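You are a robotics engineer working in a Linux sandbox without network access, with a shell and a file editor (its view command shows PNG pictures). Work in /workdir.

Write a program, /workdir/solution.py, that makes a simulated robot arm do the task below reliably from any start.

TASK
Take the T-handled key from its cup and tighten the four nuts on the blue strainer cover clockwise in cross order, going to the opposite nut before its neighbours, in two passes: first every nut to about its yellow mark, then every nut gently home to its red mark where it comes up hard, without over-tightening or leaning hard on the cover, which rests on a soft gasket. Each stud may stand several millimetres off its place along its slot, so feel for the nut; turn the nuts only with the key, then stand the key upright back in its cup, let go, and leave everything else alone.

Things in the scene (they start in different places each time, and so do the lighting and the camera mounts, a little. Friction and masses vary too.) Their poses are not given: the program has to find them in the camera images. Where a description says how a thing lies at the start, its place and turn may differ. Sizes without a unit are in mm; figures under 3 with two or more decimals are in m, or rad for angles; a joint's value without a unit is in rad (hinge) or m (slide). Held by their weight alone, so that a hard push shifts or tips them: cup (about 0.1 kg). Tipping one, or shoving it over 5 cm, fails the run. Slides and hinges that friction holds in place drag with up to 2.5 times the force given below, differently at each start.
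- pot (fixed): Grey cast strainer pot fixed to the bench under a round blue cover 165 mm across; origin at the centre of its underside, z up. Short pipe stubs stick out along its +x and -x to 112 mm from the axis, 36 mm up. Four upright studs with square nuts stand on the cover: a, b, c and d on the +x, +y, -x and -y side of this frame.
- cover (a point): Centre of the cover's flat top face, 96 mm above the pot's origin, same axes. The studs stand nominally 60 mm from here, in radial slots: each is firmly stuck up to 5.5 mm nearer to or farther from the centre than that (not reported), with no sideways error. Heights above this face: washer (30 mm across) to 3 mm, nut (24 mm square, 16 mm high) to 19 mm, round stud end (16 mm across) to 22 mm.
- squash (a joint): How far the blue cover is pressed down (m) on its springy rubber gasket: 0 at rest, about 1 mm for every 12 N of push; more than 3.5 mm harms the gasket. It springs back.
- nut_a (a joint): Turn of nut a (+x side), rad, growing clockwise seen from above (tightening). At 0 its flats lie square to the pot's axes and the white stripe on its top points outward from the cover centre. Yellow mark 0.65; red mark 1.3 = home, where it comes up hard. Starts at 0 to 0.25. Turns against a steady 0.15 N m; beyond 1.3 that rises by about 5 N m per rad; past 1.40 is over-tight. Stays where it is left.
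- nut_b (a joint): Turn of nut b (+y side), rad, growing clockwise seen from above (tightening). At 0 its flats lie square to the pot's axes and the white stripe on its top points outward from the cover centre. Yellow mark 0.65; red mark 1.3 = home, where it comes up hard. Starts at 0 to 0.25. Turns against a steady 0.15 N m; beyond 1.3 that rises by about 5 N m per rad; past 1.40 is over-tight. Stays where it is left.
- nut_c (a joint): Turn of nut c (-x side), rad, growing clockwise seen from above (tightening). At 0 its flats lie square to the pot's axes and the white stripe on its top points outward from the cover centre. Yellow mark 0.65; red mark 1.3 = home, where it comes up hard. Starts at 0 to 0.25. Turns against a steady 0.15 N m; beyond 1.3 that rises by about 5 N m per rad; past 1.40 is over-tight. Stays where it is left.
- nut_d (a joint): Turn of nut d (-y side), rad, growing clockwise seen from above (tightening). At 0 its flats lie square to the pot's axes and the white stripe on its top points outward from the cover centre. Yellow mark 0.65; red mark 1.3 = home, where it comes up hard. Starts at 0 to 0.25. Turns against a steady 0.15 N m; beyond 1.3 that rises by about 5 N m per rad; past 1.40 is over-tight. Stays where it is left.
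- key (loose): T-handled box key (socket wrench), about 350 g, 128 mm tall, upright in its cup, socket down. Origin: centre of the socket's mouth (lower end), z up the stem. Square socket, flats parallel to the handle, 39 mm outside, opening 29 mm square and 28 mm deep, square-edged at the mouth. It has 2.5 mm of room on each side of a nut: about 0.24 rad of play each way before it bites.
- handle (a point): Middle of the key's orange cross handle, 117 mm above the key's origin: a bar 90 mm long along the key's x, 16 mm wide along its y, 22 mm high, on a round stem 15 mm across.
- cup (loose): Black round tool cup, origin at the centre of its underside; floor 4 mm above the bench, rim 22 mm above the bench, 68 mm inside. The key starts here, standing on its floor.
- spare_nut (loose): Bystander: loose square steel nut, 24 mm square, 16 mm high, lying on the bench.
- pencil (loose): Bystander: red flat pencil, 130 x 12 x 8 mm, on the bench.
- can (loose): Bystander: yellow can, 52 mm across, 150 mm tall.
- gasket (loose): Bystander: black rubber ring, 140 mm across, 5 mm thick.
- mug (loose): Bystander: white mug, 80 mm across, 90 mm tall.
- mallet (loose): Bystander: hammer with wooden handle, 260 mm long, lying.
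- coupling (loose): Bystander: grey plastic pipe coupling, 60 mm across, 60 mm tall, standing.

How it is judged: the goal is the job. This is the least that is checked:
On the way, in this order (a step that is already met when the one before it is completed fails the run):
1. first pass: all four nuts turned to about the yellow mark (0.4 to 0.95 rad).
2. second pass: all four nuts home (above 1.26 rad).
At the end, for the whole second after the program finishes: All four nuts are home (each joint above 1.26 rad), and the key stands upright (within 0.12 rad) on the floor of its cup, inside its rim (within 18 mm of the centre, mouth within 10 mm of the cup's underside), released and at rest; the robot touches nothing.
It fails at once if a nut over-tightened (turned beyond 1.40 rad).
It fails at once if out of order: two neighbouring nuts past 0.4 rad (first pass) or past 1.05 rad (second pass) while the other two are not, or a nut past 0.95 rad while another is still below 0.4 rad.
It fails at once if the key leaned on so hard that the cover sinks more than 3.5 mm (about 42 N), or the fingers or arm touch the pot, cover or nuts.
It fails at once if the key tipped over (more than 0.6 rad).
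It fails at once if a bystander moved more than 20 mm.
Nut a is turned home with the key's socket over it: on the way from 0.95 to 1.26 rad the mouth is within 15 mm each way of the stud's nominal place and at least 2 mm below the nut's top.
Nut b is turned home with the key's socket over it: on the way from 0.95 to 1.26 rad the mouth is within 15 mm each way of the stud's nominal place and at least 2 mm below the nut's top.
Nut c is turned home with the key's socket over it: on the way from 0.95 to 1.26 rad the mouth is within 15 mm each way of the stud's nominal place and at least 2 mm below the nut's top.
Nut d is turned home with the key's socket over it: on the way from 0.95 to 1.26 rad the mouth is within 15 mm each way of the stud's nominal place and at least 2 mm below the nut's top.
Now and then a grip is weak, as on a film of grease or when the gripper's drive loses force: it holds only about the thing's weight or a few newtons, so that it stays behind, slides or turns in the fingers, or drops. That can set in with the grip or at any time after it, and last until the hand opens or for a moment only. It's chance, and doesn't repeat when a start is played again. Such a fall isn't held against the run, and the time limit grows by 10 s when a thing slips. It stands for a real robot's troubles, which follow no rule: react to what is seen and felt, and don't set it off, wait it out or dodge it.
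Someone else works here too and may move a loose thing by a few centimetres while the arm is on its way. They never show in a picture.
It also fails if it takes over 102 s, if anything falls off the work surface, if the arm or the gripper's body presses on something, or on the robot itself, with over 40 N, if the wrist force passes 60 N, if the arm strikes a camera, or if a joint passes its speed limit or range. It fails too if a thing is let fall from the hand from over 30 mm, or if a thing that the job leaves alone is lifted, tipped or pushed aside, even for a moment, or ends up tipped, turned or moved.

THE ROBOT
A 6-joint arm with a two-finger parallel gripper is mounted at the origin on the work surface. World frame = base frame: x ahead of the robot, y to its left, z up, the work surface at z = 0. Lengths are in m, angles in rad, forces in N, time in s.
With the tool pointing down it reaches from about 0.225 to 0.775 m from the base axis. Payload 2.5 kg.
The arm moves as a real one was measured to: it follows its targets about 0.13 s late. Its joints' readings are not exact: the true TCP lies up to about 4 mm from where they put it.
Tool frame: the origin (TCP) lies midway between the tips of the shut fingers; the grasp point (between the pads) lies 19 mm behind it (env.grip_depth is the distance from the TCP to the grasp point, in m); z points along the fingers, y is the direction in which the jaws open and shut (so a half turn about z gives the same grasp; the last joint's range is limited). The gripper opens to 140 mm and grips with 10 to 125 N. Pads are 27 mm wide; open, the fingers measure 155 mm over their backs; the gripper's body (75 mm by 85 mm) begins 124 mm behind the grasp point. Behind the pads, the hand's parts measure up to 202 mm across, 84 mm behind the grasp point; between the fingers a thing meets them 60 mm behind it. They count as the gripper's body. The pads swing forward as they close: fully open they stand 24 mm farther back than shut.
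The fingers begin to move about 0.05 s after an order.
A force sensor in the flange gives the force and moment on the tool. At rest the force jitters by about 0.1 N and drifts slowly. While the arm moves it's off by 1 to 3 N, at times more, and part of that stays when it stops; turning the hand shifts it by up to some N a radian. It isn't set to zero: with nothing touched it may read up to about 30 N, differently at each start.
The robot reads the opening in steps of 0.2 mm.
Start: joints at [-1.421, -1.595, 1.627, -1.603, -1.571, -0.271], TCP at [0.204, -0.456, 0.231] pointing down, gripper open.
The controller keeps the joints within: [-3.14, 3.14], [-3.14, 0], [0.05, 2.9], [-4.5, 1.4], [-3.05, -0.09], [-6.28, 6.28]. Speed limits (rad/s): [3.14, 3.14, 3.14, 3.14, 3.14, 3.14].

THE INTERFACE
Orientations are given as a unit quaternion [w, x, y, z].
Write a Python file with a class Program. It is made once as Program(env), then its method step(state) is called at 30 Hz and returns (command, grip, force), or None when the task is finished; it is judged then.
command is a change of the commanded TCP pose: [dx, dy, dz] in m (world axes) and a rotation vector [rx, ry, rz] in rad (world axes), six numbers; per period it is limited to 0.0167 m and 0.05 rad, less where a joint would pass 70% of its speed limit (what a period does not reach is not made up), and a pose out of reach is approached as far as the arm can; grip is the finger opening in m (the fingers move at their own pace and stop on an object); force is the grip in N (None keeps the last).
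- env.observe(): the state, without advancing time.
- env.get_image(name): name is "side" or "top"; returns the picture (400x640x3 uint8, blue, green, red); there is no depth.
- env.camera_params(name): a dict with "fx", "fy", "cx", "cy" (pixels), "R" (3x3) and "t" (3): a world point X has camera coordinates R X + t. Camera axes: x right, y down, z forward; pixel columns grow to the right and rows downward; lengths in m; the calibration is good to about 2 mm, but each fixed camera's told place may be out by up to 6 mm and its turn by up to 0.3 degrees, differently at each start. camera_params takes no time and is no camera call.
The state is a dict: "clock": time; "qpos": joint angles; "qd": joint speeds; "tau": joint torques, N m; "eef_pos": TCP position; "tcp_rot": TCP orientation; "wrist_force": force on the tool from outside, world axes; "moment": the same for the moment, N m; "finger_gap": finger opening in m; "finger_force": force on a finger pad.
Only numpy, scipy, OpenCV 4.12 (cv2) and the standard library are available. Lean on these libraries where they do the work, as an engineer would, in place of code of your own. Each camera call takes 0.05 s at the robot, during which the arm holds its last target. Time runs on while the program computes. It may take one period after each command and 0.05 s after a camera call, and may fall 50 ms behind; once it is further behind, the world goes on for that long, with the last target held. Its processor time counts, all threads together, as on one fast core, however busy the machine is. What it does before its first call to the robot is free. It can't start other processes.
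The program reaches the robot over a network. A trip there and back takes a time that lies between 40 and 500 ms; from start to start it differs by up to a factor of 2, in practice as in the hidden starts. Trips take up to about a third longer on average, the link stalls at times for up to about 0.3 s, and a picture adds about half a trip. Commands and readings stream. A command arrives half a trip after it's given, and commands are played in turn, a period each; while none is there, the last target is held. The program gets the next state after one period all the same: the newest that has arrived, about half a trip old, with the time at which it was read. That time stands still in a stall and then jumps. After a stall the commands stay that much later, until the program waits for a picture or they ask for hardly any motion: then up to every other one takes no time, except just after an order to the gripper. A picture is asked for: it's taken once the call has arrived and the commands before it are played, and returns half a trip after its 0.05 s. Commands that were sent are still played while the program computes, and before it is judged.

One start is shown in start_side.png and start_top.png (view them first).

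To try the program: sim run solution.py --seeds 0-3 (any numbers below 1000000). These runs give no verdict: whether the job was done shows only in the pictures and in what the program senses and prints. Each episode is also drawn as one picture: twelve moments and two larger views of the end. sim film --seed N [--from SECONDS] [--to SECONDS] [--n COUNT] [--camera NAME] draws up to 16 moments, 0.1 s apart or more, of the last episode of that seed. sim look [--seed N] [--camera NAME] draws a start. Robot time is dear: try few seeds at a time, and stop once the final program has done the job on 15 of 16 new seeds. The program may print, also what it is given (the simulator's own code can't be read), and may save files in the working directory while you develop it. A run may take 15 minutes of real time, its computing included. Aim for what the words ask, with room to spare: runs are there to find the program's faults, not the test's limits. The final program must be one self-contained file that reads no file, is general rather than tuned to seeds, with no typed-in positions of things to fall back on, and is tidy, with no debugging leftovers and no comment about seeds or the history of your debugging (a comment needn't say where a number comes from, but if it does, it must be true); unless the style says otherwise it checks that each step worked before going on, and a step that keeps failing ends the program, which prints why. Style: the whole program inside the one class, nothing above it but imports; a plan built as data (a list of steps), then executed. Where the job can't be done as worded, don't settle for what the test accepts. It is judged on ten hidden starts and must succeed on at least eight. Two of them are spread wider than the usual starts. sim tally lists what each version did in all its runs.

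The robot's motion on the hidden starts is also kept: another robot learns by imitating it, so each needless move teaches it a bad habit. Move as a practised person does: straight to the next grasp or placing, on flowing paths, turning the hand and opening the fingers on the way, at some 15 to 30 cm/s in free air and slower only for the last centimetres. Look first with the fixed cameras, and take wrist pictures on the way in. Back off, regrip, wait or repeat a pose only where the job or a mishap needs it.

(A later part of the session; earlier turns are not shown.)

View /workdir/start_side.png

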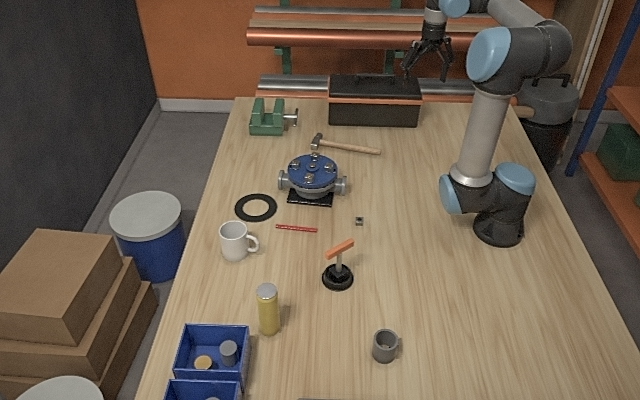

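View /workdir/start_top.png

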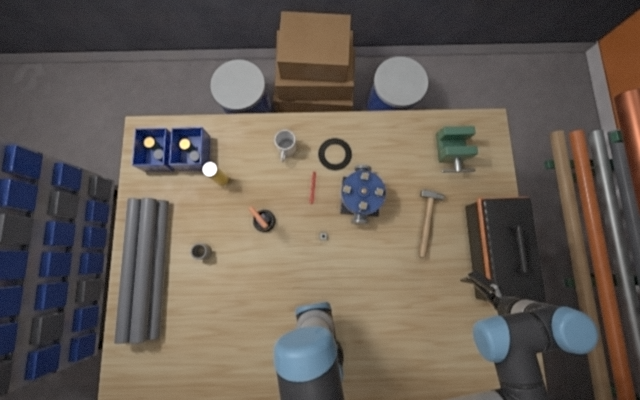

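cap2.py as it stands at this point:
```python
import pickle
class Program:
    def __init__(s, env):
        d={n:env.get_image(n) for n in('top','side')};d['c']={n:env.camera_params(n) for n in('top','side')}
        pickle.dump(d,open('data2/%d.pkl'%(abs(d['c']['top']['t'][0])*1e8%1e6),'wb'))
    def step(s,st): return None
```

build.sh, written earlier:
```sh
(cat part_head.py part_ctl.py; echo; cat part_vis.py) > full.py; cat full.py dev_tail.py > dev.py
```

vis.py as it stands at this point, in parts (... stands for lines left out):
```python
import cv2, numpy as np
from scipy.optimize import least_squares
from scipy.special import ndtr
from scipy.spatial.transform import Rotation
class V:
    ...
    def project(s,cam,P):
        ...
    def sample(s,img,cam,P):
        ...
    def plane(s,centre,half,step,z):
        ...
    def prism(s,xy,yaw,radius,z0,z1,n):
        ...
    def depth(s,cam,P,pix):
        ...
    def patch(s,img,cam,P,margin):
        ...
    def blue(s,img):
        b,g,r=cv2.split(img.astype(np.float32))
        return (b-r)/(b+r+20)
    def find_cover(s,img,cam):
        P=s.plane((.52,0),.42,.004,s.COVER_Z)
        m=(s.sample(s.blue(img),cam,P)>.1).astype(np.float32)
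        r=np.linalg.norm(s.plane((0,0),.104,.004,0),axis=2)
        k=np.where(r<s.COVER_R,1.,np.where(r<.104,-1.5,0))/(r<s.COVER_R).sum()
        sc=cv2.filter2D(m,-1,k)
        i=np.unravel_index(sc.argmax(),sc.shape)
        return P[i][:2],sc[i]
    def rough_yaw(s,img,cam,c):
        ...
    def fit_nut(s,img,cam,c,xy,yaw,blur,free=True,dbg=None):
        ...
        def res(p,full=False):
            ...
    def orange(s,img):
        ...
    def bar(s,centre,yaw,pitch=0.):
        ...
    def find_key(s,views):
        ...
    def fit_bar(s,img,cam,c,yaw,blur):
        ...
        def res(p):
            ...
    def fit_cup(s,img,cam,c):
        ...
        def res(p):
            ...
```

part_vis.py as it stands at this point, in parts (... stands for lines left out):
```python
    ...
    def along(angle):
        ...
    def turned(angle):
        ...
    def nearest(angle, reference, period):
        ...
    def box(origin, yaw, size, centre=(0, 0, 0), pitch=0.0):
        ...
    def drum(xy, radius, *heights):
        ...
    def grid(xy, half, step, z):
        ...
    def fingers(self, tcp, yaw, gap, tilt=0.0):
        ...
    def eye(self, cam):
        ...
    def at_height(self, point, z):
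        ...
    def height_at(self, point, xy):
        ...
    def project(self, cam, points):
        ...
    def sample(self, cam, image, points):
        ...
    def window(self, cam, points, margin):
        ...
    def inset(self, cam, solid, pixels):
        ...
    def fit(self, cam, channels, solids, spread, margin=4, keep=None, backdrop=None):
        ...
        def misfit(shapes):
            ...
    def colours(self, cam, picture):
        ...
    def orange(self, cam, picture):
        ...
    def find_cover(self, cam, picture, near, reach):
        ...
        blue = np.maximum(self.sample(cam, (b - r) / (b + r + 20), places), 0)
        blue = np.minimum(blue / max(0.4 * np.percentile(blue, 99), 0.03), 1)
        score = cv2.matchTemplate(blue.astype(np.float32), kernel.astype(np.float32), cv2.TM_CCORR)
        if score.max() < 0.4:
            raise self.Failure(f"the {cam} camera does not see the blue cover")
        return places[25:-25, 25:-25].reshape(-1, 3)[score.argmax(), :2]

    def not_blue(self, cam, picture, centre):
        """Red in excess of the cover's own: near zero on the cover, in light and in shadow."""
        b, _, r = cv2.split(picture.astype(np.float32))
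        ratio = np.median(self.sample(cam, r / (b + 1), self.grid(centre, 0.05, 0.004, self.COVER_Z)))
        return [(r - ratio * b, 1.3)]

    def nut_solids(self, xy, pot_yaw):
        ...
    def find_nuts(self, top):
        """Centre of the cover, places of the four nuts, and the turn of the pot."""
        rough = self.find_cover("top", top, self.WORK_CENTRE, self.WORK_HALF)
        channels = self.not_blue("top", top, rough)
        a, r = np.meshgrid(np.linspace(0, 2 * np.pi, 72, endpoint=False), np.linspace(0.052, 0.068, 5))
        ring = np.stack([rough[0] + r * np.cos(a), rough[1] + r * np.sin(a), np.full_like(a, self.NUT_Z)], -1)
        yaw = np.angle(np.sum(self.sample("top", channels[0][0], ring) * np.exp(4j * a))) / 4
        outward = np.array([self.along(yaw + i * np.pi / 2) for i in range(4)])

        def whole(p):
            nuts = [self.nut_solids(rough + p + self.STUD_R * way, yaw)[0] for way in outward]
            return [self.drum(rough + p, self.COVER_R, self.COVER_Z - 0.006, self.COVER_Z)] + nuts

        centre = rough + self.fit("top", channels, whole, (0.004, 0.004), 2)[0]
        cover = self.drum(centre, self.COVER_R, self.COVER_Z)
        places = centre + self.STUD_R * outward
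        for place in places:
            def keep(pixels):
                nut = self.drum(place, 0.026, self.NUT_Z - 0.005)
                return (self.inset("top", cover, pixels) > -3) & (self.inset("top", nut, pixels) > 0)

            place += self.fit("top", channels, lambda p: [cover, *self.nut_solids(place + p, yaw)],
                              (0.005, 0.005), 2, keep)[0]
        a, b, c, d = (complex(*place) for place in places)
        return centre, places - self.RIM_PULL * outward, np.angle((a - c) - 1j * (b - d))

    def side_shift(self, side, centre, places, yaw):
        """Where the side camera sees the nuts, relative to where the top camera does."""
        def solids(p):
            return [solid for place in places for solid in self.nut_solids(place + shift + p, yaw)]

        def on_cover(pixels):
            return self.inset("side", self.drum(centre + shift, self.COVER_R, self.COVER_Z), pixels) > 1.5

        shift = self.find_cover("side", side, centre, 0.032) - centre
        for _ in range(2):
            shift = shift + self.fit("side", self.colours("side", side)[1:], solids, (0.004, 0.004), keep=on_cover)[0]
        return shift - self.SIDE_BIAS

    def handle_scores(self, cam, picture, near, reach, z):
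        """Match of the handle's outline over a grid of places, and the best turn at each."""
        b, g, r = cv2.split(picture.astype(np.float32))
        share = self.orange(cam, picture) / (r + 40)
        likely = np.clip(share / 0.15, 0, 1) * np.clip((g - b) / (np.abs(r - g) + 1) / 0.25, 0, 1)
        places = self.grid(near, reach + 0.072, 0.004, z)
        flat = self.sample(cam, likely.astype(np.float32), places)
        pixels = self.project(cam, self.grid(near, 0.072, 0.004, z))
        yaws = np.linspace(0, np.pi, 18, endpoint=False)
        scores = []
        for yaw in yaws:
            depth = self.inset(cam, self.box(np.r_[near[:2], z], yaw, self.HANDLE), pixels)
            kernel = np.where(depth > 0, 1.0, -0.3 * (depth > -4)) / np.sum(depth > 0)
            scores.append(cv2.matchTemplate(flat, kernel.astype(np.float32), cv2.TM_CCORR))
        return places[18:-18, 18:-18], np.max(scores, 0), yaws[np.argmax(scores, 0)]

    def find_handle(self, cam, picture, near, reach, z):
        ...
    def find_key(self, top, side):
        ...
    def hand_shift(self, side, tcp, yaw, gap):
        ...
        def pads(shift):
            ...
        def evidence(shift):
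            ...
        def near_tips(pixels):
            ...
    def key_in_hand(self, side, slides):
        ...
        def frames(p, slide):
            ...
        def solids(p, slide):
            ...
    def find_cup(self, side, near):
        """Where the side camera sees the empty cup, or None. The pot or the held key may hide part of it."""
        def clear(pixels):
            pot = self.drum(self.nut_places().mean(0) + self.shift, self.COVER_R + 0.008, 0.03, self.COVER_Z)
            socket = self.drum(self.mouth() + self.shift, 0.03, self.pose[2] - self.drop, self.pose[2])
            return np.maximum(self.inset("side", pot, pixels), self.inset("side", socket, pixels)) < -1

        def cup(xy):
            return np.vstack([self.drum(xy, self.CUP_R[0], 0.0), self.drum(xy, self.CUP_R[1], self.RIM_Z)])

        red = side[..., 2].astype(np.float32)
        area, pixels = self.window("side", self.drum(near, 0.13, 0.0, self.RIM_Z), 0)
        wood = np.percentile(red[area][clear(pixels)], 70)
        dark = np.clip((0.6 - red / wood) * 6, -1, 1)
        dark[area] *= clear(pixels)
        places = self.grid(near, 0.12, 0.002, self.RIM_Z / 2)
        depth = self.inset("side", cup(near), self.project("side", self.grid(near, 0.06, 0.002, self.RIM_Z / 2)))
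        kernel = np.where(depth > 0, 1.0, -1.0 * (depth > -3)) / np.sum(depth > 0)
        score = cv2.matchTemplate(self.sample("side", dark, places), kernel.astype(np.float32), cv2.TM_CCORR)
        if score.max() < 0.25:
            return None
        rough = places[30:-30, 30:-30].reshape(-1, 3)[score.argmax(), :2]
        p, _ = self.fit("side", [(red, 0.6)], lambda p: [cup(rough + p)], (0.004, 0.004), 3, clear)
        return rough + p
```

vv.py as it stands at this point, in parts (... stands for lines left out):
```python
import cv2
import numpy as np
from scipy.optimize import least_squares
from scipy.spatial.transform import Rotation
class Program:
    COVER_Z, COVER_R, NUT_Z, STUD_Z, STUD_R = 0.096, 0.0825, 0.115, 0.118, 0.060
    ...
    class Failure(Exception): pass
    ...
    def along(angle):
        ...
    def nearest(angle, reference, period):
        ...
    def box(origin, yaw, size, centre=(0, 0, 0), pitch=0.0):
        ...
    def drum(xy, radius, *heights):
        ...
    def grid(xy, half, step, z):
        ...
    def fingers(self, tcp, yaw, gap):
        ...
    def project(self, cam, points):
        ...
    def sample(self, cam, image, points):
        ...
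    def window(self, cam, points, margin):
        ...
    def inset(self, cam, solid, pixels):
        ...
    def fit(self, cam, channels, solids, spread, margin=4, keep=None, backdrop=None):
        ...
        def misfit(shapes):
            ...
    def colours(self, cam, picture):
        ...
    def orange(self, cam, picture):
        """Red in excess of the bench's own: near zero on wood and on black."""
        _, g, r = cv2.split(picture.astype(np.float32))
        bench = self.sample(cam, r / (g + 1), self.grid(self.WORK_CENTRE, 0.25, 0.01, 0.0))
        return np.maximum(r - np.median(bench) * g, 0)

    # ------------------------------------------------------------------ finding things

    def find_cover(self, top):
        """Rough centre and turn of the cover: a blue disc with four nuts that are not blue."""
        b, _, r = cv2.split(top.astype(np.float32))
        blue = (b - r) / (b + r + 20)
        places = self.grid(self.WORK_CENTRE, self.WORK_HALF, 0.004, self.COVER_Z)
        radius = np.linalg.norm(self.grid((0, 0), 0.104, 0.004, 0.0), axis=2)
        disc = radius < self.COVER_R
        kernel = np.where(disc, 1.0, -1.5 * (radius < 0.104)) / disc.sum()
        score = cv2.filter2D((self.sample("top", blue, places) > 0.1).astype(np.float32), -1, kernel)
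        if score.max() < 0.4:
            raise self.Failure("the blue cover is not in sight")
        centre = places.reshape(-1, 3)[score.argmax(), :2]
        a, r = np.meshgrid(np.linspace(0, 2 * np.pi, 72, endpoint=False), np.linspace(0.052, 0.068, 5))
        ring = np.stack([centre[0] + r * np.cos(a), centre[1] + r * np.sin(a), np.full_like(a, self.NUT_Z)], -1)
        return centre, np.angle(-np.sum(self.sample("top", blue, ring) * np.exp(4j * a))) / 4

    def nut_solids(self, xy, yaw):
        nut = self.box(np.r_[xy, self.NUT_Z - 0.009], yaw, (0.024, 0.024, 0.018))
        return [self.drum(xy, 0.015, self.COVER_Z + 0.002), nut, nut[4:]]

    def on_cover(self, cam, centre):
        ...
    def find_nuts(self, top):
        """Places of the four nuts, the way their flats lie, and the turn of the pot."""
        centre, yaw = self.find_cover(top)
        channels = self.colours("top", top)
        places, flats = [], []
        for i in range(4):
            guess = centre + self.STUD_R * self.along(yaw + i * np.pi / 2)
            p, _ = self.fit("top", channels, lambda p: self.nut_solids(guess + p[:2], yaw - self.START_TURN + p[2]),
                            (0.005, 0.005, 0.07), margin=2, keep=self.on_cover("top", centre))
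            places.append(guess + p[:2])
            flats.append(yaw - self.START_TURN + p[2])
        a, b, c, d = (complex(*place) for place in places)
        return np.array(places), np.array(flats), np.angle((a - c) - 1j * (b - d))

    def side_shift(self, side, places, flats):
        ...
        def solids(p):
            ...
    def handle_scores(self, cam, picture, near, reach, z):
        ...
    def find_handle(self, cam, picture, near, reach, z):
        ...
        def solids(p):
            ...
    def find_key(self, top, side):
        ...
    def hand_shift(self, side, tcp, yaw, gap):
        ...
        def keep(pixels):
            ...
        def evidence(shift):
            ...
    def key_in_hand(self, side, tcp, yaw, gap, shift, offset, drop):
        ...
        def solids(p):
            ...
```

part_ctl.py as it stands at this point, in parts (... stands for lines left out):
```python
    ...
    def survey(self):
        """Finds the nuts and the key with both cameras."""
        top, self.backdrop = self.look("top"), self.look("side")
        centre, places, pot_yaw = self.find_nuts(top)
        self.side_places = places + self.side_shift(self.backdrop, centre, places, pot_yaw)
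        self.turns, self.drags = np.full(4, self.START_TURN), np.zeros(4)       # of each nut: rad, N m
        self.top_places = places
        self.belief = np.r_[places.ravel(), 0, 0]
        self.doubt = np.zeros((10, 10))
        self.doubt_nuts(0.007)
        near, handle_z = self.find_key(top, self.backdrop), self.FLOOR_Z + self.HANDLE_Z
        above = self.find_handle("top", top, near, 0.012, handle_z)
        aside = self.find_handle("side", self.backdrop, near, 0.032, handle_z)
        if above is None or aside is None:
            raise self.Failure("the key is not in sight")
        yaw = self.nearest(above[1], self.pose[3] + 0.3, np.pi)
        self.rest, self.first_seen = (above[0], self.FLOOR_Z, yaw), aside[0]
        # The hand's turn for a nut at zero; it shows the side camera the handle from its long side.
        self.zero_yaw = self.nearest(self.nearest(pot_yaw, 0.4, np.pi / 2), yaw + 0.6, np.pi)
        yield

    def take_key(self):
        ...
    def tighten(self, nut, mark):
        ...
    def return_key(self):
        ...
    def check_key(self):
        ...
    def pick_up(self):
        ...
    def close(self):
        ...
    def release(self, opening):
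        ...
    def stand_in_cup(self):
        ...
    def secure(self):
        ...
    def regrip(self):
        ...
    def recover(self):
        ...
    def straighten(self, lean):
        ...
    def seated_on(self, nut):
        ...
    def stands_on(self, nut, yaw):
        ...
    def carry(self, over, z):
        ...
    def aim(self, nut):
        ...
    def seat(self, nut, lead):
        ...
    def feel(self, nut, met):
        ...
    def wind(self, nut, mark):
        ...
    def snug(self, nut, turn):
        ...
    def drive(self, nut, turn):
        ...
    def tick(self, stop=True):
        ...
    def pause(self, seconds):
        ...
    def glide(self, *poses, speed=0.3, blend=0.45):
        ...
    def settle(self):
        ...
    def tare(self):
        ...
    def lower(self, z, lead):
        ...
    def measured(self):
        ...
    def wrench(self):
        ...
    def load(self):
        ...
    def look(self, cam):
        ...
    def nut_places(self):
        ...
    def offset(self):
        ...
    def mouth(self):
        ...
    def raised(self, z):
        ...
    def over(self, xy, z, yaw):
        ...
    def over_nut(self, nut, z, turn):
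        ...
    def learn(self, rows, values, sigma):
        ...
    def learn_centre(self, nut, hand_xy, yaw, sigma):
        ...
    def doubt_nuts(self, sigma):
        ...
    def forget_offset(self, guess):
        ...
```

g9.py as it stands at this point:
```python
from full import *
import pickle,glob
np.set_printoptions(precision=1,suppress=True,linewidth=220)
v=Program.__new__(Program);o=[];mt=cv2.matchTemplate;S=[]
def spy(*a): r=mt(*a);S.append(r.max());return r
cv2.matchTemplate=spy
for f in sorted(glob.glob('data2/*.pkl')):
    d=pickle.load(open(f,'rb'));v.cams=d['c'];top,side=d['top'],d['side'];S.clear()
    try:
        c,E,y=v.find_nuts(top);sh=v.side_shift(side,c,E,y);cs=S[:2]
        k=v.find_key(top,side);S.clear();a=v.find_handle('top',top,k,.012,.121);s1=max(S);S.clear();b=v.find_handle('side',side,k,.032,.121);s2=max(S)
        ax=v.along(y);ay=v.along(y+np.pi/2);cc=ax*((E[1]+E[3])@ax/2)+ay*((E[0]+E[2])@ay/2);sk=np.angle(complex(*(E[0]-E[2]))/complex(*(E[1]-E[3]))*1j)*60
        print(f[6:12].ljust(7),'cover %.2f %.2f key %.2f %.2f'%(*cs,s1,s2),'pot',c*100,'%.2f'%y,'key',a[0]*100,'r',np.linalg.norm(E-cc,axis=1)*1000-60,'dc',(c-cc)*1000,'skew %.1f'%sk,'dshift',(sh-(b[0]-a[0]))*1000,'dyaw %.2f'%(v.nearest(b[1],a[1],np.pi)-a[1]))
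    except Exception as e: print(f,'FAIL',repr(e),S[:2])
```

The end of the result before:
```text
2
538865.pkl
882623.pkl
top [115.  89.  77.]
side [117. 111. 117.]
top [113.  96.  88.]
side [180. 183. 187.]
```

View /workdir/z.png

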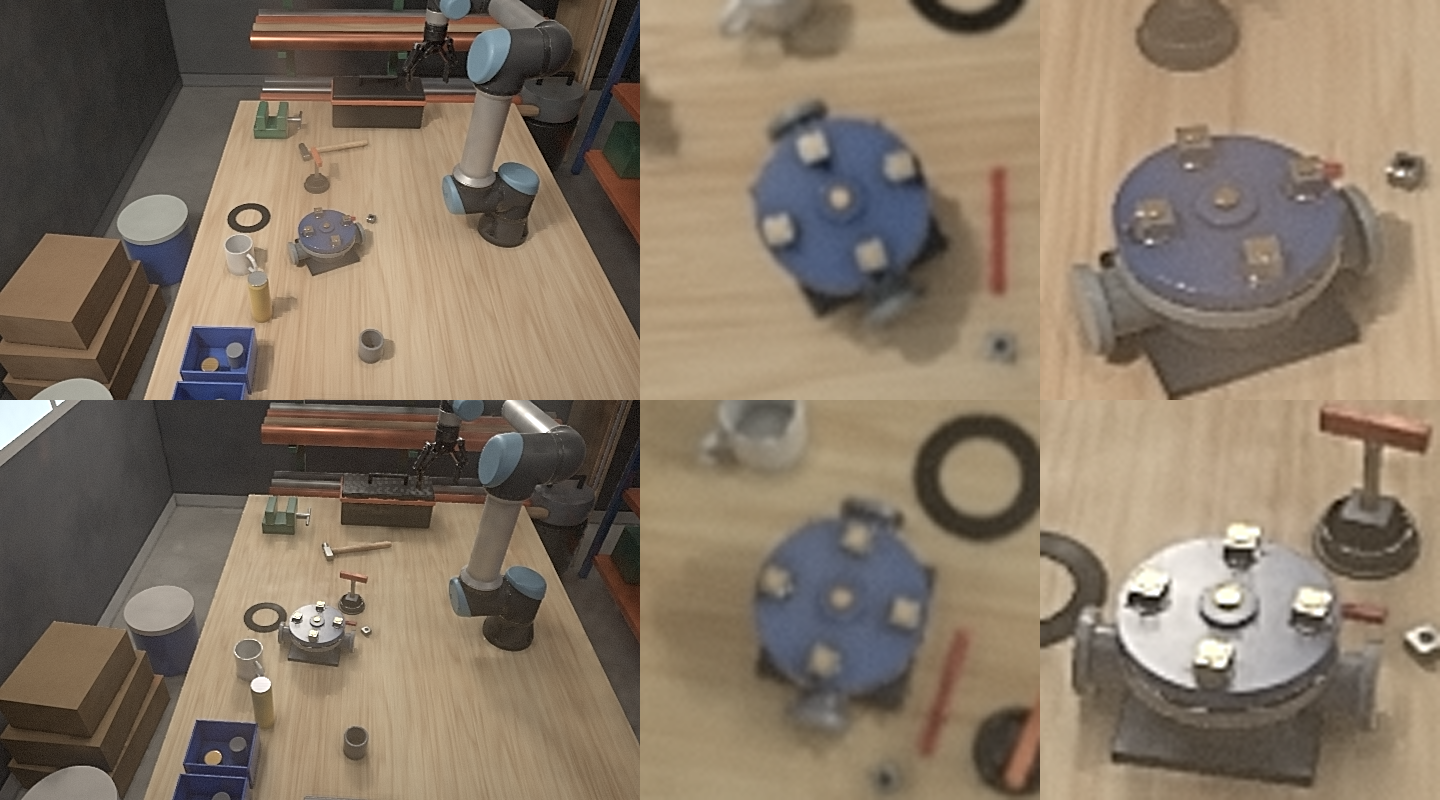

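```bash
cd /workdir; cp full.py full_old.py; sim run cap2.py --seeds 300-359 | grep -c ": ran"; python3 - <<'E'
def rep(a,b):
    global s
    assert s.count(a)==1,(s.count(a),a); s=s.replace(a,b)
s=open('part_vis.py').read()
a=s.index("    def find_cover");b=s.index("    def not_blue")
s=s[:a]+'''    def find_cover(self, top):
        """Rough centre of the cover: a disc of the right size, clear of the robot, bluer than what is round it."""
        places = self.grid(self.WORK_CENTRE, self.WORK_HALF + 0.112, 0.004, self.COVER_Z)
        radius = np.linalg.norm(self.grid((0, 0), 0.112, 0.004, 0.0), axis=2)
        disc, ring = radius < self.COVER_R, (radius >= self.COVER_R) & (radius < 0.112)
        kernel = disc / disc.sum() - ring / ring.sum()
        b, _, r = cv2.split(top.astype(np.float32))
        blue = self.sample("top", (b - r) / (b + r + 20), places)
        places = places[28:-28, 28:-28, :2]
        score = cv2.matchTemplate(blue, kernel.astype(np.float32), cv2.TM_CCORR)
        score *= np.linalg.norm(places, axis=2) > 0.28
        if score.max() < 0.07:
            raise self.Failure("the blue cover is not in sight")
        return places.reshape(-1, 2)[score.argmax()]

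'''+s[b:]
rep('self.find_cover("top", top, self.WORK_CENTRE, self.WORK_HALF)','self.find_cover(top)')
a=s.index("    def side_shift");b=s.index("    def handle_scores")
s=s[:a]+'''    def side_shift(self, side, centre, places, yaw, guess):
        """Where the side camera sees the nuts, relative to the top camera; the guess if glare hides them."""
        channels = self.colours("side", side)[1:]

        def refine(shift):
            def solids(p):
                return [solid for place in places for solid in self.nut_solids(place + shift + p, yaw)]

            def on_cover(pixels):
                return self.inset("side", self.drum(centre + shift, self.COVER_R, self.COVER_Z), pixels) > 1.5

            p, quality = self.fit("side", channels, solids, (0.004, 0.004), keep=on_cover)
            return shift + p, quality

        shift, quality = refine(refine(guess)[0])
        self.Q = quality, shift - guess
        trusted = quality > 0.3 and np.all(np.abs(shift - guess) < (0.007, 0.012))
        return (shift if trusted else guess) - self.SIDE_BIAS

'''+s[b:]
rep('''        wood = np.percentile(red[area][clear(pixels)], 70)
        dark = np.clip((0.6 - red / wood) * 6, -1, 1)
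''','''        black, wood = np.percentile(red[area][clear(pixels)], (3, 70))
        dark = np.clip(2.5 - 5 * (red - black) / (wood - black), -1, 1)
''')
open('part_vis.py','w').write(s)
s=open('part_ctl.py').read()
rep("        self.side_places = places + self.side_shift(self.backdrop, centre, places, pot_yaw)\n","")
rep("        yaw = self.nearest(above[1], self.pose[3] + 0.3, np.pi)\n","        self.side_places = places + self.side_shift(self.backdrop, centre, places, pot_yaw, aside[0] - above[0])\n        yaw = self.nearest(above[1], self.pose[3] + 0.3, np.pi)\n")
open('part_ctl.py','w').write(s)
E
sh build.sh; cat > g11.py <<'E'
from full import *
import full_old,pickle,glob
from multiprocessing import Pool
np.set_printoptions(precision=1,suppress=True,linewidth=220)
mt=cv2.matchTemplate;S=[]
def spy(*a): r=mt(*a);S.append(r);return r
cv2.matchTemplate=spy;cv2.setNumThreads(1)
def one(f):
    v=Program.__new__(Program);w=full_old.Program.__new__(full_old.Program)
    d=pickle.load(open(f,'rb'));w.cams=v.cams=d['c'];top,side=d['top'],d['side'];S.clear()
    try:
        c,E,y=v.find_nuts(top);m=S[0].copy();i=np.unravel_index(m.argmax(),m.shape);c1=m.max();m[max(i[0]-35,0):i[0]+35,max(i[1]-35,0):i[1]+35]=0
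        try: co,Eo,yo=w.find_nuts(top);dE=np.abs(Eo-E).max()*1000;so=w.side_shift(side,co,Eo,yo)
        except w.Failure: so=np.full(2,np.nan)
        k=v.find_key(top,side);S.clear();a=v.find_handle('top',top,k,.012,.121);s1=np.max(S);S.clear();b=v.find_handle('side',side,k,.032,.121);s2=np.max(S)
        sh=v.side_shift(side,c,E,y,b[0]-a[0])
        v.belief=np.r_[E.ravel(),0,0];v.shift=sh;v.pose=np.r_[a[0],.199,0,0];v.drop=.089;S.clear();cup=v.find_cup(side,b[0]+[.02,-.02])
        return f[6:12],np.r_[c1,m.max(),dE,s1,s2,v.Q[0],v.Q[1]*1000,(sh-so)*1000,S[0].max(),(cup-b[0])*1000]
    except Exception as e: print(f,'FAIL',repr(e),[x.max() for x in S[-1:]])
with Pool(4) as p: R=[r for r in p.map(one,sorted(glob.glob('data2/*.pkl'))) if r]
A=np.array([r[1] for r in R]);np.set_printoptions(precision=2);print(len(R),'cover,second,dE,keytop,keyside,q,fit-guess(2),new-old(2),cupscore,cup-key(2)')
for n,g in(('min',np.nanmin),('max',np.nanmax),('mean',np.nanmean),('sd',np.nanstd)): print(n,g(A,0))
for n,r in R:
    if r[5]<.45 or not np.abs(r[8:10]).max()<1.5 or r[4]<.55 or r[10]<.45 or np.abs(r[11:]).max()>9 or r[2]>1 or r[0]<.15: print(n,r)
E
OMP_NUM_THREADS=1 python3 g11.py
```

```text
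60
data2/276606.pkl FAIL error("OpenCV(4.12.0) /io/opencv/modules/imgproc/src/templmatch.cpp:1168: error: (-215:Assertion failed) (depth == CV_8U || depth == CV_32F) && type == _templ.type() && _img.dims() <= 2 in function 'matchTemplate'\n") []
data2/282190.pkl FAIL error("OpenCV(4.12.0) /io/opencv/modules/imgproc/src/templmatch.cpp:1168: error: (-215:Assertion failed) (depth == CV_8U || depth == CV_32F) && type == _templ.type() && _img.dims() <= 2 in function 'matchTemplate'\n") []
data2/285462.pkl FAIL error("OpenCV(4.12.0) /io/opencv/modules/imgproc/src/templmatch.cpp:1168: error: (-215:Assertion failed) (depth == CV_8U || depth == CV_32F) && type == _templ.type() && _img.dims() <= 2 in function 'matchTemplate'\n") []
data2/302469.pkl FAIL error("OpenCV(4.12.0) /io/opencv/modules/imgproc/src/templmatch.cpp:1168: error: (-215:Assertion failed) (depth == CV_8U || depth == CV_32F) && type == _templ.type() && _img.dims() <= 2 in function 'matchTemplate'\n") []
data2/329780.pkl FAIL error("OpenCV(4.12.0) /io/opencv/modules/imgproc/src/templmatch.cpp:1168: error: (-215:Assertion failed) (depth == CV_8U || depth == CV_32F) && type == _templ.type() && _img.dims() <= 2 in function 'matchTemplate'\n") []
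data2/338565.pkl FAIL error("OpenCV(4.12.0) /io/opencv/modules/imgproc/src/templmatch.cpp:1168: error: (-215:Assertion failed) (depth == CV_8U || depth == CV_32F) && type == _templ.type() && _img.dims() <= 2 in function 'matchTemplate'\n") []
data2/338612.pkl FAIL error("OpenCV(4.12.0) /io/opencv/modules/imgproc/src/templmatch.cpp:1168: error: (-215:Assertion failed) (depth == CV_8U || depth == CV_32F) && type == _templ.type() && _img.dims() <= 2 in function 'matchTemplate'\n") []
data2/436855.pkl FAIL error("OpenCV(4.12.0) /io/opencv/modules/imgproc/src/templmatch.cpp:1168: error: (-215:Assertion failed) (depth == CV_8U || depth == CV_32F) && type == _templ.type() && _img.dims() <= 2 in function 'matchTemplate'\n") []
data2/444362.pkl FAIL error("OpenCV(4.12.0) /io/opencv/modules/imgproc/src/templmatch.cpp:1168: error: (-215:Assertion failed) (depth == CV_8U || depth == CV_32F) && type == _templ.type() && _img.dims() <= 2 in function 'matchTemplate'\n") []
data2/460901.pkl FAIL error("OpenCV(4.12.0) /io/opencv/modules/imgproc/src/templmatch.cpp:1168: error: (-215:Assertion failed) (depth == CV_8U || depth == CV_32F) && type == _templ.type() && _img.dims() <= 2 in function 'matchTemplate'\n") []
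data2/479424.pkl FAIL error("OpenCV(4.12.0) /io/opencv/modules/imgproc/src/templmatch.cpp:1168: error: (-215:Assertion failed) (depth == CV_8U || depth == CV_32F) && type == _templ.type() && _img.dims() <= 2 in function 'matchTemplate'\n") []
data2/481938.pkl FAIL error("OpenCV(4.12.0) /io/opencv/modules/imgproc/src/templmatch.cpp:1168: error: (-215:Assertion failed) (depth == CV_8U || depth == CV_32F) && type == _templ.type() && _img.dims() <= 2 in function 'matchTemplate'\n") []
data2/490439.pkl FAIL error("OpenCV(4.12.0) /io/opencv/modules/imgproc/src/templmatch.cpp:1168: error: (-215:Assertion failed) (depth == CV_8U || depth == CV_32F) && type == _templ.type() && _img.dims() <= 2 in function 'matchTemplate'\n") []
data2/491474.pkl FAIL error("OpenCV(4.12.0) /io/opencv/modules/imgproc/src/templmatch.cpp:1168: error: (-215:Assertion failed) (depth == CV_8U || depth == CV_32F) && type == _templ.type() && _img.dims() <= 2 in function 'matchTemplate'\n") []
data2/665082.pkl FAIL error("OpenCV(4.12.0) /io/opencv/modules/imgproc/src/templmatch.cpp:1168: error: (-215:Assertion failed) (depth == CV_8U || depth == CV_32F) && type == _templ.type() && _img.dims() <= 2 in function 'matchTemplate'\n") []
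data2/682576.pkl FAIL error("OpenCV(4.12.0) /io/opencv/modules/imgproc/src/templmatch.cpp:1168: error: (-215:Assertion failed) (depth == CV_8U || depth == CV_32F) && type == _templ.type() && _img.dims() <= 2 in function 'matchTemplate'\n") []
data2/710493.pkl FAIL error("OpenCV(4.12.0) /io/opencv/modules/imgproc/src/templmatch.cpp:1168: error: (-215:Assertion failed) (depth == CV_8U || depth == CV_32F) && type == _templ.type() && _img.dims() <= 2 in function 'matchTemplate'\n") []
data2/729326.pkl FAIL error("OpenCV(4.12.0) /io/opencv/modules/imgproc/src/templmatch.cpp:1168: error: (-215:Assertion failed) (depth == CV_8U || depth == CV_32F) && type == _templ.type() && _img.dims() <= 2 in function 'matchTemplate'\n") []
data2/737255.pkl FAIL error("OpenCV(4.12.0) /io/opencv/modules/imgproc/src/templmatch.cpp:1168: error: (-215:Assertion failed) (depth == CV_8U || depth == CV_32F) && type == _templ.type() && _img.dims() <= 2 in function 'matchTemplate'\n") []
data2/746409.pkl FAIL error("OpenCV(4.12.0) /io/opencv/modules/imgproc/src/templmatch.cpp:1168: error: (-215:Assertion failed) (depth == CV_8U || depth == CV_32F) && type == _templ.type() && _img.dims() <= 2 in function 'matchTemplate'\n") []
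data2/75347.pkl FAIL error("OpenCV(4.12.0) /io/opencv/modules/imgproc/src/templmatch.cpp:1168: error: (-215:Assertion failed) (depth == CV_8U || depth == CV_32F) && type == _templ.type() && _img.dims() <= 2 in function 'matchTemplate'\n") []
data2/202892.pkl FAIL error("OpenCV(4.12.0) /io/opencv/modules/imgproc/src/templmatch.cpp:1168: error: (-215:Assertion failed) (depth == CV_8U || depth == CV_32F) && type == _templ.type() && _img.dims() <= 2 in function 'matchTemplate'\n") []
data2/202980.pkl FAIL error("OpenCV(4.12.0) /io/opencv/modules/imgproc/src/templmatch.cpp:1168: error: (-215:Assertion failed) (depth == CV_8U || depth == CV_32F) && type == _templ.type() && _img.dims() <= 2 in function 'matchTemplate'\n") []
data2/209780.pkl FAIL error("OpenCV(4.12.0) /io/opencv/modules/imgproc/src/templmatch.cpp:1168: error: (-215:Assertion failed) (depth == CV_8U || depth == CV_32F) && type == _templ.type() && _img.dims() <= 2 in function 'matchTemplate'\n") []
data2/22189.pkl FAIL error("OpenCV(4.12.0) /io/opencv/modules/imgproc/src/templmatch.cpp:1168: error: (-215:Assertion failed) (depth == CV_8U || depth == CV_32F) && type == _templ.type() && _img.dims() <= 2 in function 'matchTemplate'\n") []
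data2/229876.pkl FAIL error("OpenCV(4.12.0) /io/opencv/modules/imgproc/src/templmatch.cpp:1168: error: (-215:Assertion failed) (depth == CV_8U || depth == CV_32F) && type == _templ.type() && _img.dims() <= 2 in function 'matchTemplate'\n") []
data2/241176.pkl FAIL error("OpenCV(4.12.0) /io/opencv/modules/imgproc/src/templmatch.cpp:1168: error: (-215:Assertion failed) (depth == CV_8U || depth == CV_32F) && type == _templ.type() && _img.dims() <= 2 in function 'matchTemplate'\n") []
data2/256126.pkl FAIL error("OpenCV(4.12.0) /io/opencv/modules/imgproc/src/templmatch.cpp:1168: error: (-215:Assertion failed) (depth == CV_8U || depth == CV_32F) && type == _templ.type() && _img.dims() <= 2 in function 'matchTemplate'\n") []
data2/513375.pkl FAIL error("OpenCV(4.12.0) /io/opencv/modules/imgproc/src/templmatch.cpp:1168: error: (-215:Assertion failed) (depth == CV_8U || depth == CV_32F) && type == _templ.type() && _img.dims() <= 2 in function 'matchTemplate'\n") []
data2/516673.pkl FAIL error("OpenCV(4.12.0) /io/opencv/modules/imgproc/src/templmatch.cpp:1168: error: (-215:Assertion failed) (depth == CV_8U || depth == CV_32F) && type == _templ.type() && _img.dims() <= 2 in function 'matchTemplate'\n") []
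data2/519919.pkl FAIL error("OpenCV(4.12.0) /io/opencv/modules/imgproc/src/templmatch.cpp:1168: error: (-215:Assertion failed) (depth == CV_8U || depth == CV_32F) && type == _templ.type() && _img.dims() <= 2 in function 'matchTemplate'\n") []
data2/526959.pkl FAIL error("OpenCV(4.12.0) /io/opencv/modules/imgproc/src/templmatch.cpp:1168: error: (-215:Assertion failed) (depth == CV_8U || depth == CV_32F) && type == _templ.type() && _img.dims() <= 2 in function 'matchTemplate'\n") []
data2/52819.pkl FAIL error("OpenCV(4.12.0) /io/opencv/modules/imgproc/src/templmatch.cpp:1168: error: (-215:Assertion failed) (depth == CV_8U || depth == CV_32F) && type == _templ.type() && _img.dims() <= 2 in function 'matchTemplate'\n") []
data2/531805.pkl FAIL error("OpenCV(4.12.0) /io/opencv/modules/imgproc/src/templmatch.cpp:1168: error: (-215:Assertion failed) (depth == CV_8U || depth == CV_32F) && type == _templ.type() && _img.dims() <= 2 in function 'matchTemplate'\n") []
data2/535778.pkl FAIL error("OpenCV(4.12.0) /io/opencv/modules/imgproc/src/templmatch.cpp:1168: error: (-215:Assertion failed) (depth == CV_8U || depth == CV_32F) && type == _templ.type() && _img.dims() <= 2 in function 'matchTemplate'\n") []
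data2/768842.pkl FAIL error("OpenCV(4.12.0) /io/opencv/modules/imgproc/src/templmatch.cpp:1168: error: (-215:Assertion failed) (depth == CV_8U || depth == CV_32F) && type == _templ.type() && _img.dims() <= 2 in function 'matchTemplate'\n") []
data2/773581.pkl FAIL error("OpenCV(4.12.0) /io/opencv/modules/imgproc/src/templmatch.cpp:1168: error: (-215:Assertion failed) (depth == CV_8U || depth == CV_32F) && type == _templ.type() && _img.dims() <= 2 in function 'matchTemplate'\n") []
data2/79468.pkl FAIL error("OpenCV(4.12.0) /io/opencv/modules/imgproc/src/templmatch.cpp:1168: error: (-215:Assertion failed) (depth == CV_8U || depth == CV_32F) && type == _templ.type() && _img.dims() <= 2 in function 'matchTemplate'\n") []
data2/799139.pkl FAIL error("OpenCV(4.12.0) /io/opencv/modules/imgproc/src/templmatch.cpp:1168: error: (-215:Assertion failed) (depth == CV_8U || depth == CV_32F) && type == _templ.type() && _img.dims() <= 2 in function 'matchTemplate'\n") []
data2/827221.pkl FAIL error("OpenCV(4.12.0) /io/opencv/modules/imgproc/src/templmatch.cpp:1168: error: (-215:Assertion failed) (depth == CV_8U || depth == CV_32F) && type == _templ.type() && _img.dims() <= 2 in function 'matchTemplate'\n") []
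data2/841828.pkl FAIL error("OpenCV(4.12.0) /io/opencv/modules/imgproc/src/templmatch.cpp:1168: error: (-215:Assertion failed) (depth == CV_8U || depth == CV_32F) && type == _templ.type() && _img.dims() <= 2 in function 'matchTemplate'\n") []
data2/880217.pkl FAIL error("OpenCV(4.12.0) /io/opencv/modules/imgproc/src/templmatch.cpp:1168: error: (-215:Assertion failed) (depth == CV_8U || depth == CV_32F) && type == _templ.type() && _img.dims() <= 2 in function 'matchTemplate'\n") []
data2/109968.pkl FAIL error("OpenCV(4.12.0) /io/opencv/modules/imgproc/src/templmatch.cpp:1168: error: (-215:Assertion failed) (depth == CV_8U || depth == CV_32F) && type == _templ.type() && _img.dims() <= 2 in function 'matchTemplate'\n") []
data2/119098.pkl FAIL error("OpenCV(4.12.0) /io/opencv/modules/imgproc/src/templmatch.cpp:1168: error: (-215:Assertion failed) (depth == CV_8U || depth == CV_32F) && type == _templ.type() && _img.dims() <= 2 in function 'matchTemplate'\n") []
data2/122140.pkl FAIL error("OpenCV(4.12.0) /io/opencv/modules/imgproc/src/templmatch.cpp:1168: error: (-215:Assertion failed) (depth == CV_8U || depth == CV_32F) && type == _templ.type() && _img.dims() <= 2 in function 'matchTemplate'\n") []
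data2/133954.pkl FAIL error("OpenCV(4.12.0) /io/opencv/modules/imgproc/src/templmatch.cpp:1168: error: (-215:Assertion failed) (depth == CV_8U || depth == CV_32F) && type == _templ.type() && _img.dims() <= 2 in function 'matchTemplate'\n") []
data2/14062.pkl FAIL error("OpenCV(4.12.0) /io/opencv/modules/imgproc/src/templmatch.cpp:1168: error: (-215:Assertion failed) (depth == CV_8U || depth == CV_32F) && type == _templ.type() && _img.dims() <= 2 in function 'matchTemplate'\n") []
data2/144342.pkl FAIL error("OpenCV(4.12.0) /io/opencv/modules/imgproc/src/templmatch.cpp:1168: error: (-215:Assertion failed) (depth == CV_8U || depth == CV_32F) && type == _templ.type() && _img.dims() <= 2 in function 'matchTemplate'\n") []
data2/145659.pkl FAIL error("OpenCV(4.12.0) /io/opencv/modules/imgproc/src/templmatch.cpp:1168: error: (-215:Assertion failed) (depth == CV_8U || depth == CV_32F) && type == _templ.type() && _img.dims() <= 2 in function 'matchTemplate'\n") []
data2/358891.pkl FAIL error("OpenCV(4.12.0) /io/opencv/modules/imgproc/src/templmatch.cpp:1168: error: (-215:Assertion failed) (depth == CV_8U || depth == CV_32F) && type == _templ.type() && _img.dims() <= 2 in function 'matchTemplate'\n") []
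data2/360337.pkl FAIL error("OpenCV(4.12.0) /io/opencv/modules/imgproc/src/templmatch.cpp:1168: error: (-215:Assertion failed) (depth == CV_8U || depth == CV_32F) && type == _templ.type() && _img.dims() <= 2 in function 'matchTemplate'\n") []
data2/367876.pkl FAIL error("OpenCV(4.12.0) /io/opencv/modules/imgproc/src/templmatch.cpp:1168: error: (-215:Assertion failed) (depth == CV_8U || depth == CV_32F) && type == _templ.type() && _img.dims() <= 2 in function 'matchTemplate'\n") []
data2/372607.pkl FAIL error("OpenCV(4.12.0) /io/opencv/modules/imgproc/src/templmatch.cpp:1168: error: (-215:Assertion failed) (depth == CV_8U || depth == CV_32F) && type == _templ.type() && _img.dims() <= 2 in function 'matchTemplate'\n") []
data2/373462.pkl FAIL error("OpenCV(4.12.0) /io/opencv/modules/imgproc/src/templmatch.cpp:1168: error: (-215:Assertion failed) (depth == CV_8U || depth == CV_32F) && type == _templ.type() && _img.dims() <= 2 in function 'matchTemplate'\n") []
data2/377167.pkl FAIL error("OpenCV(4.12.0) /io/opencv/modules/imgproc/src/templmatch.cpp:1168: error: (-215:Assertion failed) (depth == CV_8U || depth == CV_32F) && type == _templ.type() && _img.dims() <= 2 in function 'matchTemplate'\n") []
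data2/384071.pkl FAIL error("OpenCV(4.12.0) /io/opencv/modules/imgproc/src/templmatch.cpp:1168: error: (-215:Assertion failed) (depth == CV_8U || depth == CV_32F) && type == _templ.type() && _img.dims() <= 2 in function 'matchTemplate'\n") []
data2/538865.pkl FAIL error("OpenCV(4.12.0) /io/opencv/modules/imgproc/src/templmatch.cpp:1168: error: (-215:Assertion failed) (depth == CV_8U || depth == CV_32F) && type == _templ.type() && _img.dims() <= 2 in function 'matchTemplate'\n") []
data2/544806.pkl FAIL error("OpenCV(4.12.0) /io/opencv/modules/imgproc/src/templmatch.cpp:1168: error: (-215:Assertion failed) (depth == CV_8U || depth == CV_32F) && type == _templ.type() && _img.dims() <= 2 in function 'matchTemplate'\n") []
data2/547419.pkl FAIL error("OpenCV(4.12.0) /io/opencv/modules/imgproc/src/templmatch.cpp:1168: error: (-215:Assertion failed) (depth == CV_8U || depth == CV_32F) && type == _templ.type() && _img.dims() <= 2 in function 'matchTemplate'\n") []
data2/558162.pkl FAIL error("OpenCV(4.12.0) /io/opencv/modules/imgproc/src/templmatch.cpp:1168: error: (-215:Assertion failed) (depth == CV_8U || depth == CV_32F) && type == _templ.type() && _img.dims() <= 2 in function 'matchTemplate'\n") []
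data2/576973.pkl FAIL error("OpenCV(4.12.0) /io/opencv/modules/imgproc/src/templmatch.cpp:1168: error: (-215:Assertion failed) (depth == CV_8U || depth == CV_32F) && type == _templ.type() && _img.dims() <= 2 in function 'matchTemplate'\n") []
data2/577115.pkl FAIL error("OpenCV(4.12.0) /io/opencv/modules/imgproc/src/templmatch.cpp:1168: error: (-215:Assertion failed) (depth == CV_8U || depth == CV_32F) && type == _templ.type() && _img.dims() <= 2 in function 'matchTemplate'\n") []
data2/586904.pkl FAIL error("OpenCV(4.12.0) /io/opencv/modules/imgproc/src/templmatch.cpp:1168: error: (-215:Assertion failed) (depth == CV_8U || depth == CV_32F) && type == _templ.type() && _img.dims() <= 2 in function 'matchTemplate'\n") []
data2/882623.pkl FAIL error("OpenCV(4.12.0) /io/opencv/modules/imgproc/src/templmatch.cpp:1168: error: (-215:Assertion failed) (depth == CV_8U || depth == CV_32F) && type == _templ.type() && _img.dims() <= 2 in function 'matchTemplate'\n") []
data2/889751.pkl FAIL error("OpenCV(4.12.0) /io/opencv/modules/imgproc/src/templmatch.cpp:1168: error: (-215:Assertion failed) (depth == CV_8U || depth == CV_32F) && type == _templ.type() && _img.dims() <= 2 in function 'matchTemplate'\n") []
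data2/89879.pkl FAIL error("OpenCV(4.12.0) /io/opencv/modules/imgproc/src/templmatch.cpp:1168: error: (-215:Assertion failed) (depth == CV_8U || depth == CV_32F) && type == _templ.type() && _img.dims() <= 2 in function 'matchTemplate'\n") []
data2/916202.pkl FAIL error("OpenCV(4.12.0) /io/opencv/modules/imgproc/src/templmatch.cpp:1168: error: (-215:Assertion failed) (depth == CV_8U || depth == CV_32F) && type == _templ.type() && _img.dims() <= 2 in function 'matchTemplate'\n") []
data2/922160.pkl FAIL error("OpenCV(4.12.0) /io/opencv/modules/imgproc/src/templmatch.cpp:1168: error: (-215:Assertion failed) (depth == CV_8U || depth == CV_32F) && type == _templ.type() && _img.dims() <= 2 in function 'matchTemplate'\n") []
data2/93714.pkl FAIL error("OpenCV(4.12.0) /io/opencv/modules/imgproc/src/templmatch.cpp:1168: error: (-215:Assertion failed) (depth == CV_8U || depth == CV_32F) && type == _templ.type() && _img.dims() <= 2 in function 'matchTemplate'\n") []
data2/958152.pkl FAIL error("OpenCV(4.12.0) /io/opencv/modules/imgproc/src/templmatch.cpp:1168: error: (-215:Assertion failed) (depth == CV_8U || depth == CV_32F) && type == _templ.type() && _img.dims() <= 2 in function 'matchTemplate'\n") []
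data2/14816.pkl FAIL error("OpenCV(4.12.0) /io/opencv/modules/imgproc/src/templmatch.cpp:1168: error: (-215:Assertion failed) (depth == CV_8U || depth == CV_32F) && type == _templ.type() && _img.dims() <= 2 in function 'matchTemplate'\n") []
data2/149240.pkl FAIL error("OpenCV(4.12.0) /io/opencv/modules/imgproc/src/templmatch.cpp:1168: error: (-215:Assertion failed) (depth == CV_8U || depth == CV_32F) && type == _templ.type() && _img.dims() <= 2 in function 'matchTemplate'\n") []
data2/166182.pkl FAIL error("OpenCV(4.12.0) /io/opencv/modules/imgproc/src/templmatch.cpp:1168: error: (-215:Assertion failed) (depth == CV_8U || depth == CV_32F) && type == _templ.type() && _img.dims() <= 2 in function 'matchTemplate'\n") []
data2/174164.pkl FAIL error("OpenCV(4.12.0) /io/opencv/modules/imgproc/src/templmatch.cpp:1168: error: (-215:Assertion failed) (depth == CV_8U || depth == CV_32F) && type == _templ.type() && _img.dims() <= 2 in function 'matchTemplate'\n") []
data2/181814.pkl FAIL error("OpenCV(4.12.0) /io/opencv/modules/imgproc/src/templmatch.cpp:1168: error: (-215:Assertion failed) (depth == CV_8U || depth == CV_32F) && type == _templ.type() && _img.dims() <= 2 in function 'matchTemplate'\n") []
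data2/183988.pkl FAIL error("OpenCV(4.12.0) /io/opencv/modules/imgproc/src/templmatch.cpp:1168: error: (-215:Assertion failed) (depth == CV_8U || depth == CV_32F) && type == _templ.type() && _img.dims() <= 2 in function 'matchTemplate'\n") []
data2/19071.pkl FAIL error("OpenCV(4.12.0) /io/opencv/modules/imgproc/src/templmatch.cpp:1168: error: (-215:Assertion failed) (depth == CV_8U || depth == CV_32F) && type == _templ.type() && _img.dims() <= 2 in function 'matchTemplate'\n") []
data2/386790.pkl FAIL error("OpenCV(4.12.0) /io/opencv/modules/imgproc/src/templmatch.cpp:1168: error: (-215:Assertion failed) (depth == CV_8U || depth == CV_32F) && type == _templ.type() && _img.dims() <= 2 in function 'matchTemplate'\n") []
data2/403624.pkl FAIL error("OpenCV(4.12.0) /io/opencv/modules/imgproc/src/templmatch.cpp:1168: error: (-215:Assertion failed) (depth == CV_8U || depth == CV_32F) && type == _templ.type() && _img.dims() <= 2 in function 'matchTemplate'\n") []
data2/408150.pkl FAIL error("OpenCV(4.12.0) /io/opencv/modules/imgproc/src/templmatch.cpp:1168: error: (-215:Assertion failed) (depth == CV_8U || depth == CV_32F) && type == _templ.type() && _img.dims() <= 2 in function 'matchTemplate'\n") []
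data2/414058.pkl FAIL error("OpenCV(4.12.0) /io/opencv/modules/imgproc/src/templmatch.cpp:1168: error: (-215:Assertion failed) (depth == CV_8U || depth == CV_32F) && type == _templ.type() && _img.dims() <= 2 in function 'matchTemplate'\n") []
data2/427284.pkl FAIL error("OpenCV(4.12.0) /io/opencv/modules/imgproc/src/templmatch.cpp:1168: error: (-215:Assertion failed) (depth == CV_8U || depth == CV_32F) && type == _templ.type() && _img.dims() <= 2 in function 'matchTemplate'\n") []
data2/429688.pkl FAIL error("OpenCV(4.12.0) /io/opencv/modules/imgproc/src/templmatch.cpp:1168: error: (-215:Assertion failed) (depth == CV_8U || depth == CV_32F) && type == _templ.type() && _img.dims() <= 2 in function 'matchTemplate'\n") []
data2/434431.pkl FAIL error("OpenCV(4.12.0) /io/opencv/modules/imgproc/src/templmatch.cpp:1168: error: (-215:Assertion failed) (depth == CV_8U || depth == CV_32F) && type == _templ.type() && _img.dims() <= 2 in function 'matchTemplate'\n") []
data2/598240.pkl FAIL error("OpenCV(4.12.0) /io/opencv/modules/imgproc/src/templmatch.cpp:1168: error: (-215:Assertion failed) (depth == CV_8U || depth == CV_32F) && type == _templ.type() && _img.dims() <= 2 in function 'matchTemplate'\n") []
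data2/606328.pkl FAIL error("OpenCV(4.12.0) /io/opencv/modules/imgproc/src/templmatch.cpp:1168: error: (-215:Assertion failed) (depth == CV_8U || depth == CV_32F) && type == _templ.type() && _img.dims() <= 2 in function 'matchTemplate'\n") []
data2/610133.pkl FAIL error("OpenCV(4.12.0) /io/opencv/modules/imgproc/src/templmatch.cpp:1168: error: (-215:Assertion failed) (depth == CV_8U || depth == CV_32F) && type == _templ.type() && _img.dims() <= 2 in function 'matchTemplate'\n") []
data2/617422.pkl FAIL error("OpenCV(4.12.0) /io/opencv/modules/imgproc/src/templmatch.cpp:1168: error: (-215:Assertion failed) (depth == CV_8U || depth == CV_32F) && type == _templ.type() && _img.dims() <= 2 in function 'matchTemplate'\n") []
data2/621661.pkl FAIL error("OpenCV(4.12.0) /io/opencv/modules/imgproc/src/templmatch.cpp:1168: error: (-215:Assertion failed) (depth == CV_8U || depth == CV_32F) && type == _templ.type() && _img.dims() <= 2 in function 'matchTemplate'\n") []
data2/638370.pkl FAIL error("OpenCV(4.12.0) /io/opencv/modules/imgproc/src/templmatch.cpp:1168: error: (-215:Assertion failed) (depth == CV_8U || depth == CV_32F) && type == _templ.type() && _img.dims() <= 2 in function 'matchTemplate'\n") []
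data2/639506.pkl FAIL error("OpenCV(4.12.0) /io/opencv/modules/imgproc/src/templmatch.cpp:1168: error: (-215:Assertion failed) (depth == CV_8U || depth == CV_32F) && type == _templ.type() && _img.dims() <= 2 in function 'matchTemplate'\n") []
data2/962048.pkl FAIL error("OpenCV(4.12.0) /io/opencv/modules/imgproc/src/templmatch.cpp:1168: error: (-215:Assertion failed) (depth == CV_8U || depth == CV_32F) && type == _templ.type() && _img.dims() <= 2 in function 'matchTemplate'\n") []
data2/962122.pkl FAIL error("OpenCV(4.12.0) /io/opencv/modules/imgproc/src/templmatch.cpp:1168: error: (-215:Assertion failed) (depth == CV_8U || depth == CV_32F) && type == _templ.type() && _img.dims() <= 2 in function 'matchTemplate'\n") []
data2/963421.pkl FAIL error("OpenCV(4.12.0) /io/opencv/modules/imgproc/src/templmatch.cpp:1168: error: (-215:Assertion failed) (depth == CV_8U || depth == CV_32F) && type == _templ.type() && _img.dims() <= 2 in function 'matchTemplate'\n") []
data2/977055.pkl FAIL error("OpenCV(4.12.0) /io/opencv/modules/imgproc/src/templmatch.cpp:1168: error: (-215:Assertion failed) (depth == CV_8U || depth == CV_32F) && type == _templ.type() && _img.dims() <= 2 in function 'matchTemplate'\n") []
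data2/977238.pkl FAIL error("OpenCV(4.12.0) /io/opencv/modules/imgproc/src/templmatch.cpp:1168: error: (-215:Assertion failed) (depth == CV_8U || depth == CV_32F) && type == _templ.type() && _img.dims() <= 2 in function 'matchTemplate'\n") []
data2/980446.pkl FAIL error("OpenCV(4.12.0) /io/opencv/modules/imgproc/src/templmatch.cpp:1168: error: (-215:Assertion failed) (depth == CV_8U || depth == CV_32F) && type == _templ.type() && _img.dims() <= 2 in function 'matchTemplate'\n") []
data2/986051.pkl FAIL error("OpenCV(4.12.0) /io/opencv/modules/imgproc/src/templmatch.cpp:1168: error: (-215:Assertion failed) (depth == CV_8U || depth == CV_32F) && type == _templ.type() && _img.dims() <= 2 in function 'matchTemplate'\n") []
0 cover,second,dE,keytop,keyside,q,fit-guess(2),new-old(2),cupscore,cup-key(2)
Traceback (most recent call last):
  File "/workdir/g11.py", line 22, in <module>
    for n,g in(('min',np.nanmin),('max',np.nanmax),('mean',np.nanmean),('sd',np.nanstd)): print(n,g(A,0))
                                                                                                  ~^^^^^
ValueError: zero-size array to reduction operation fmin which has no identity
```

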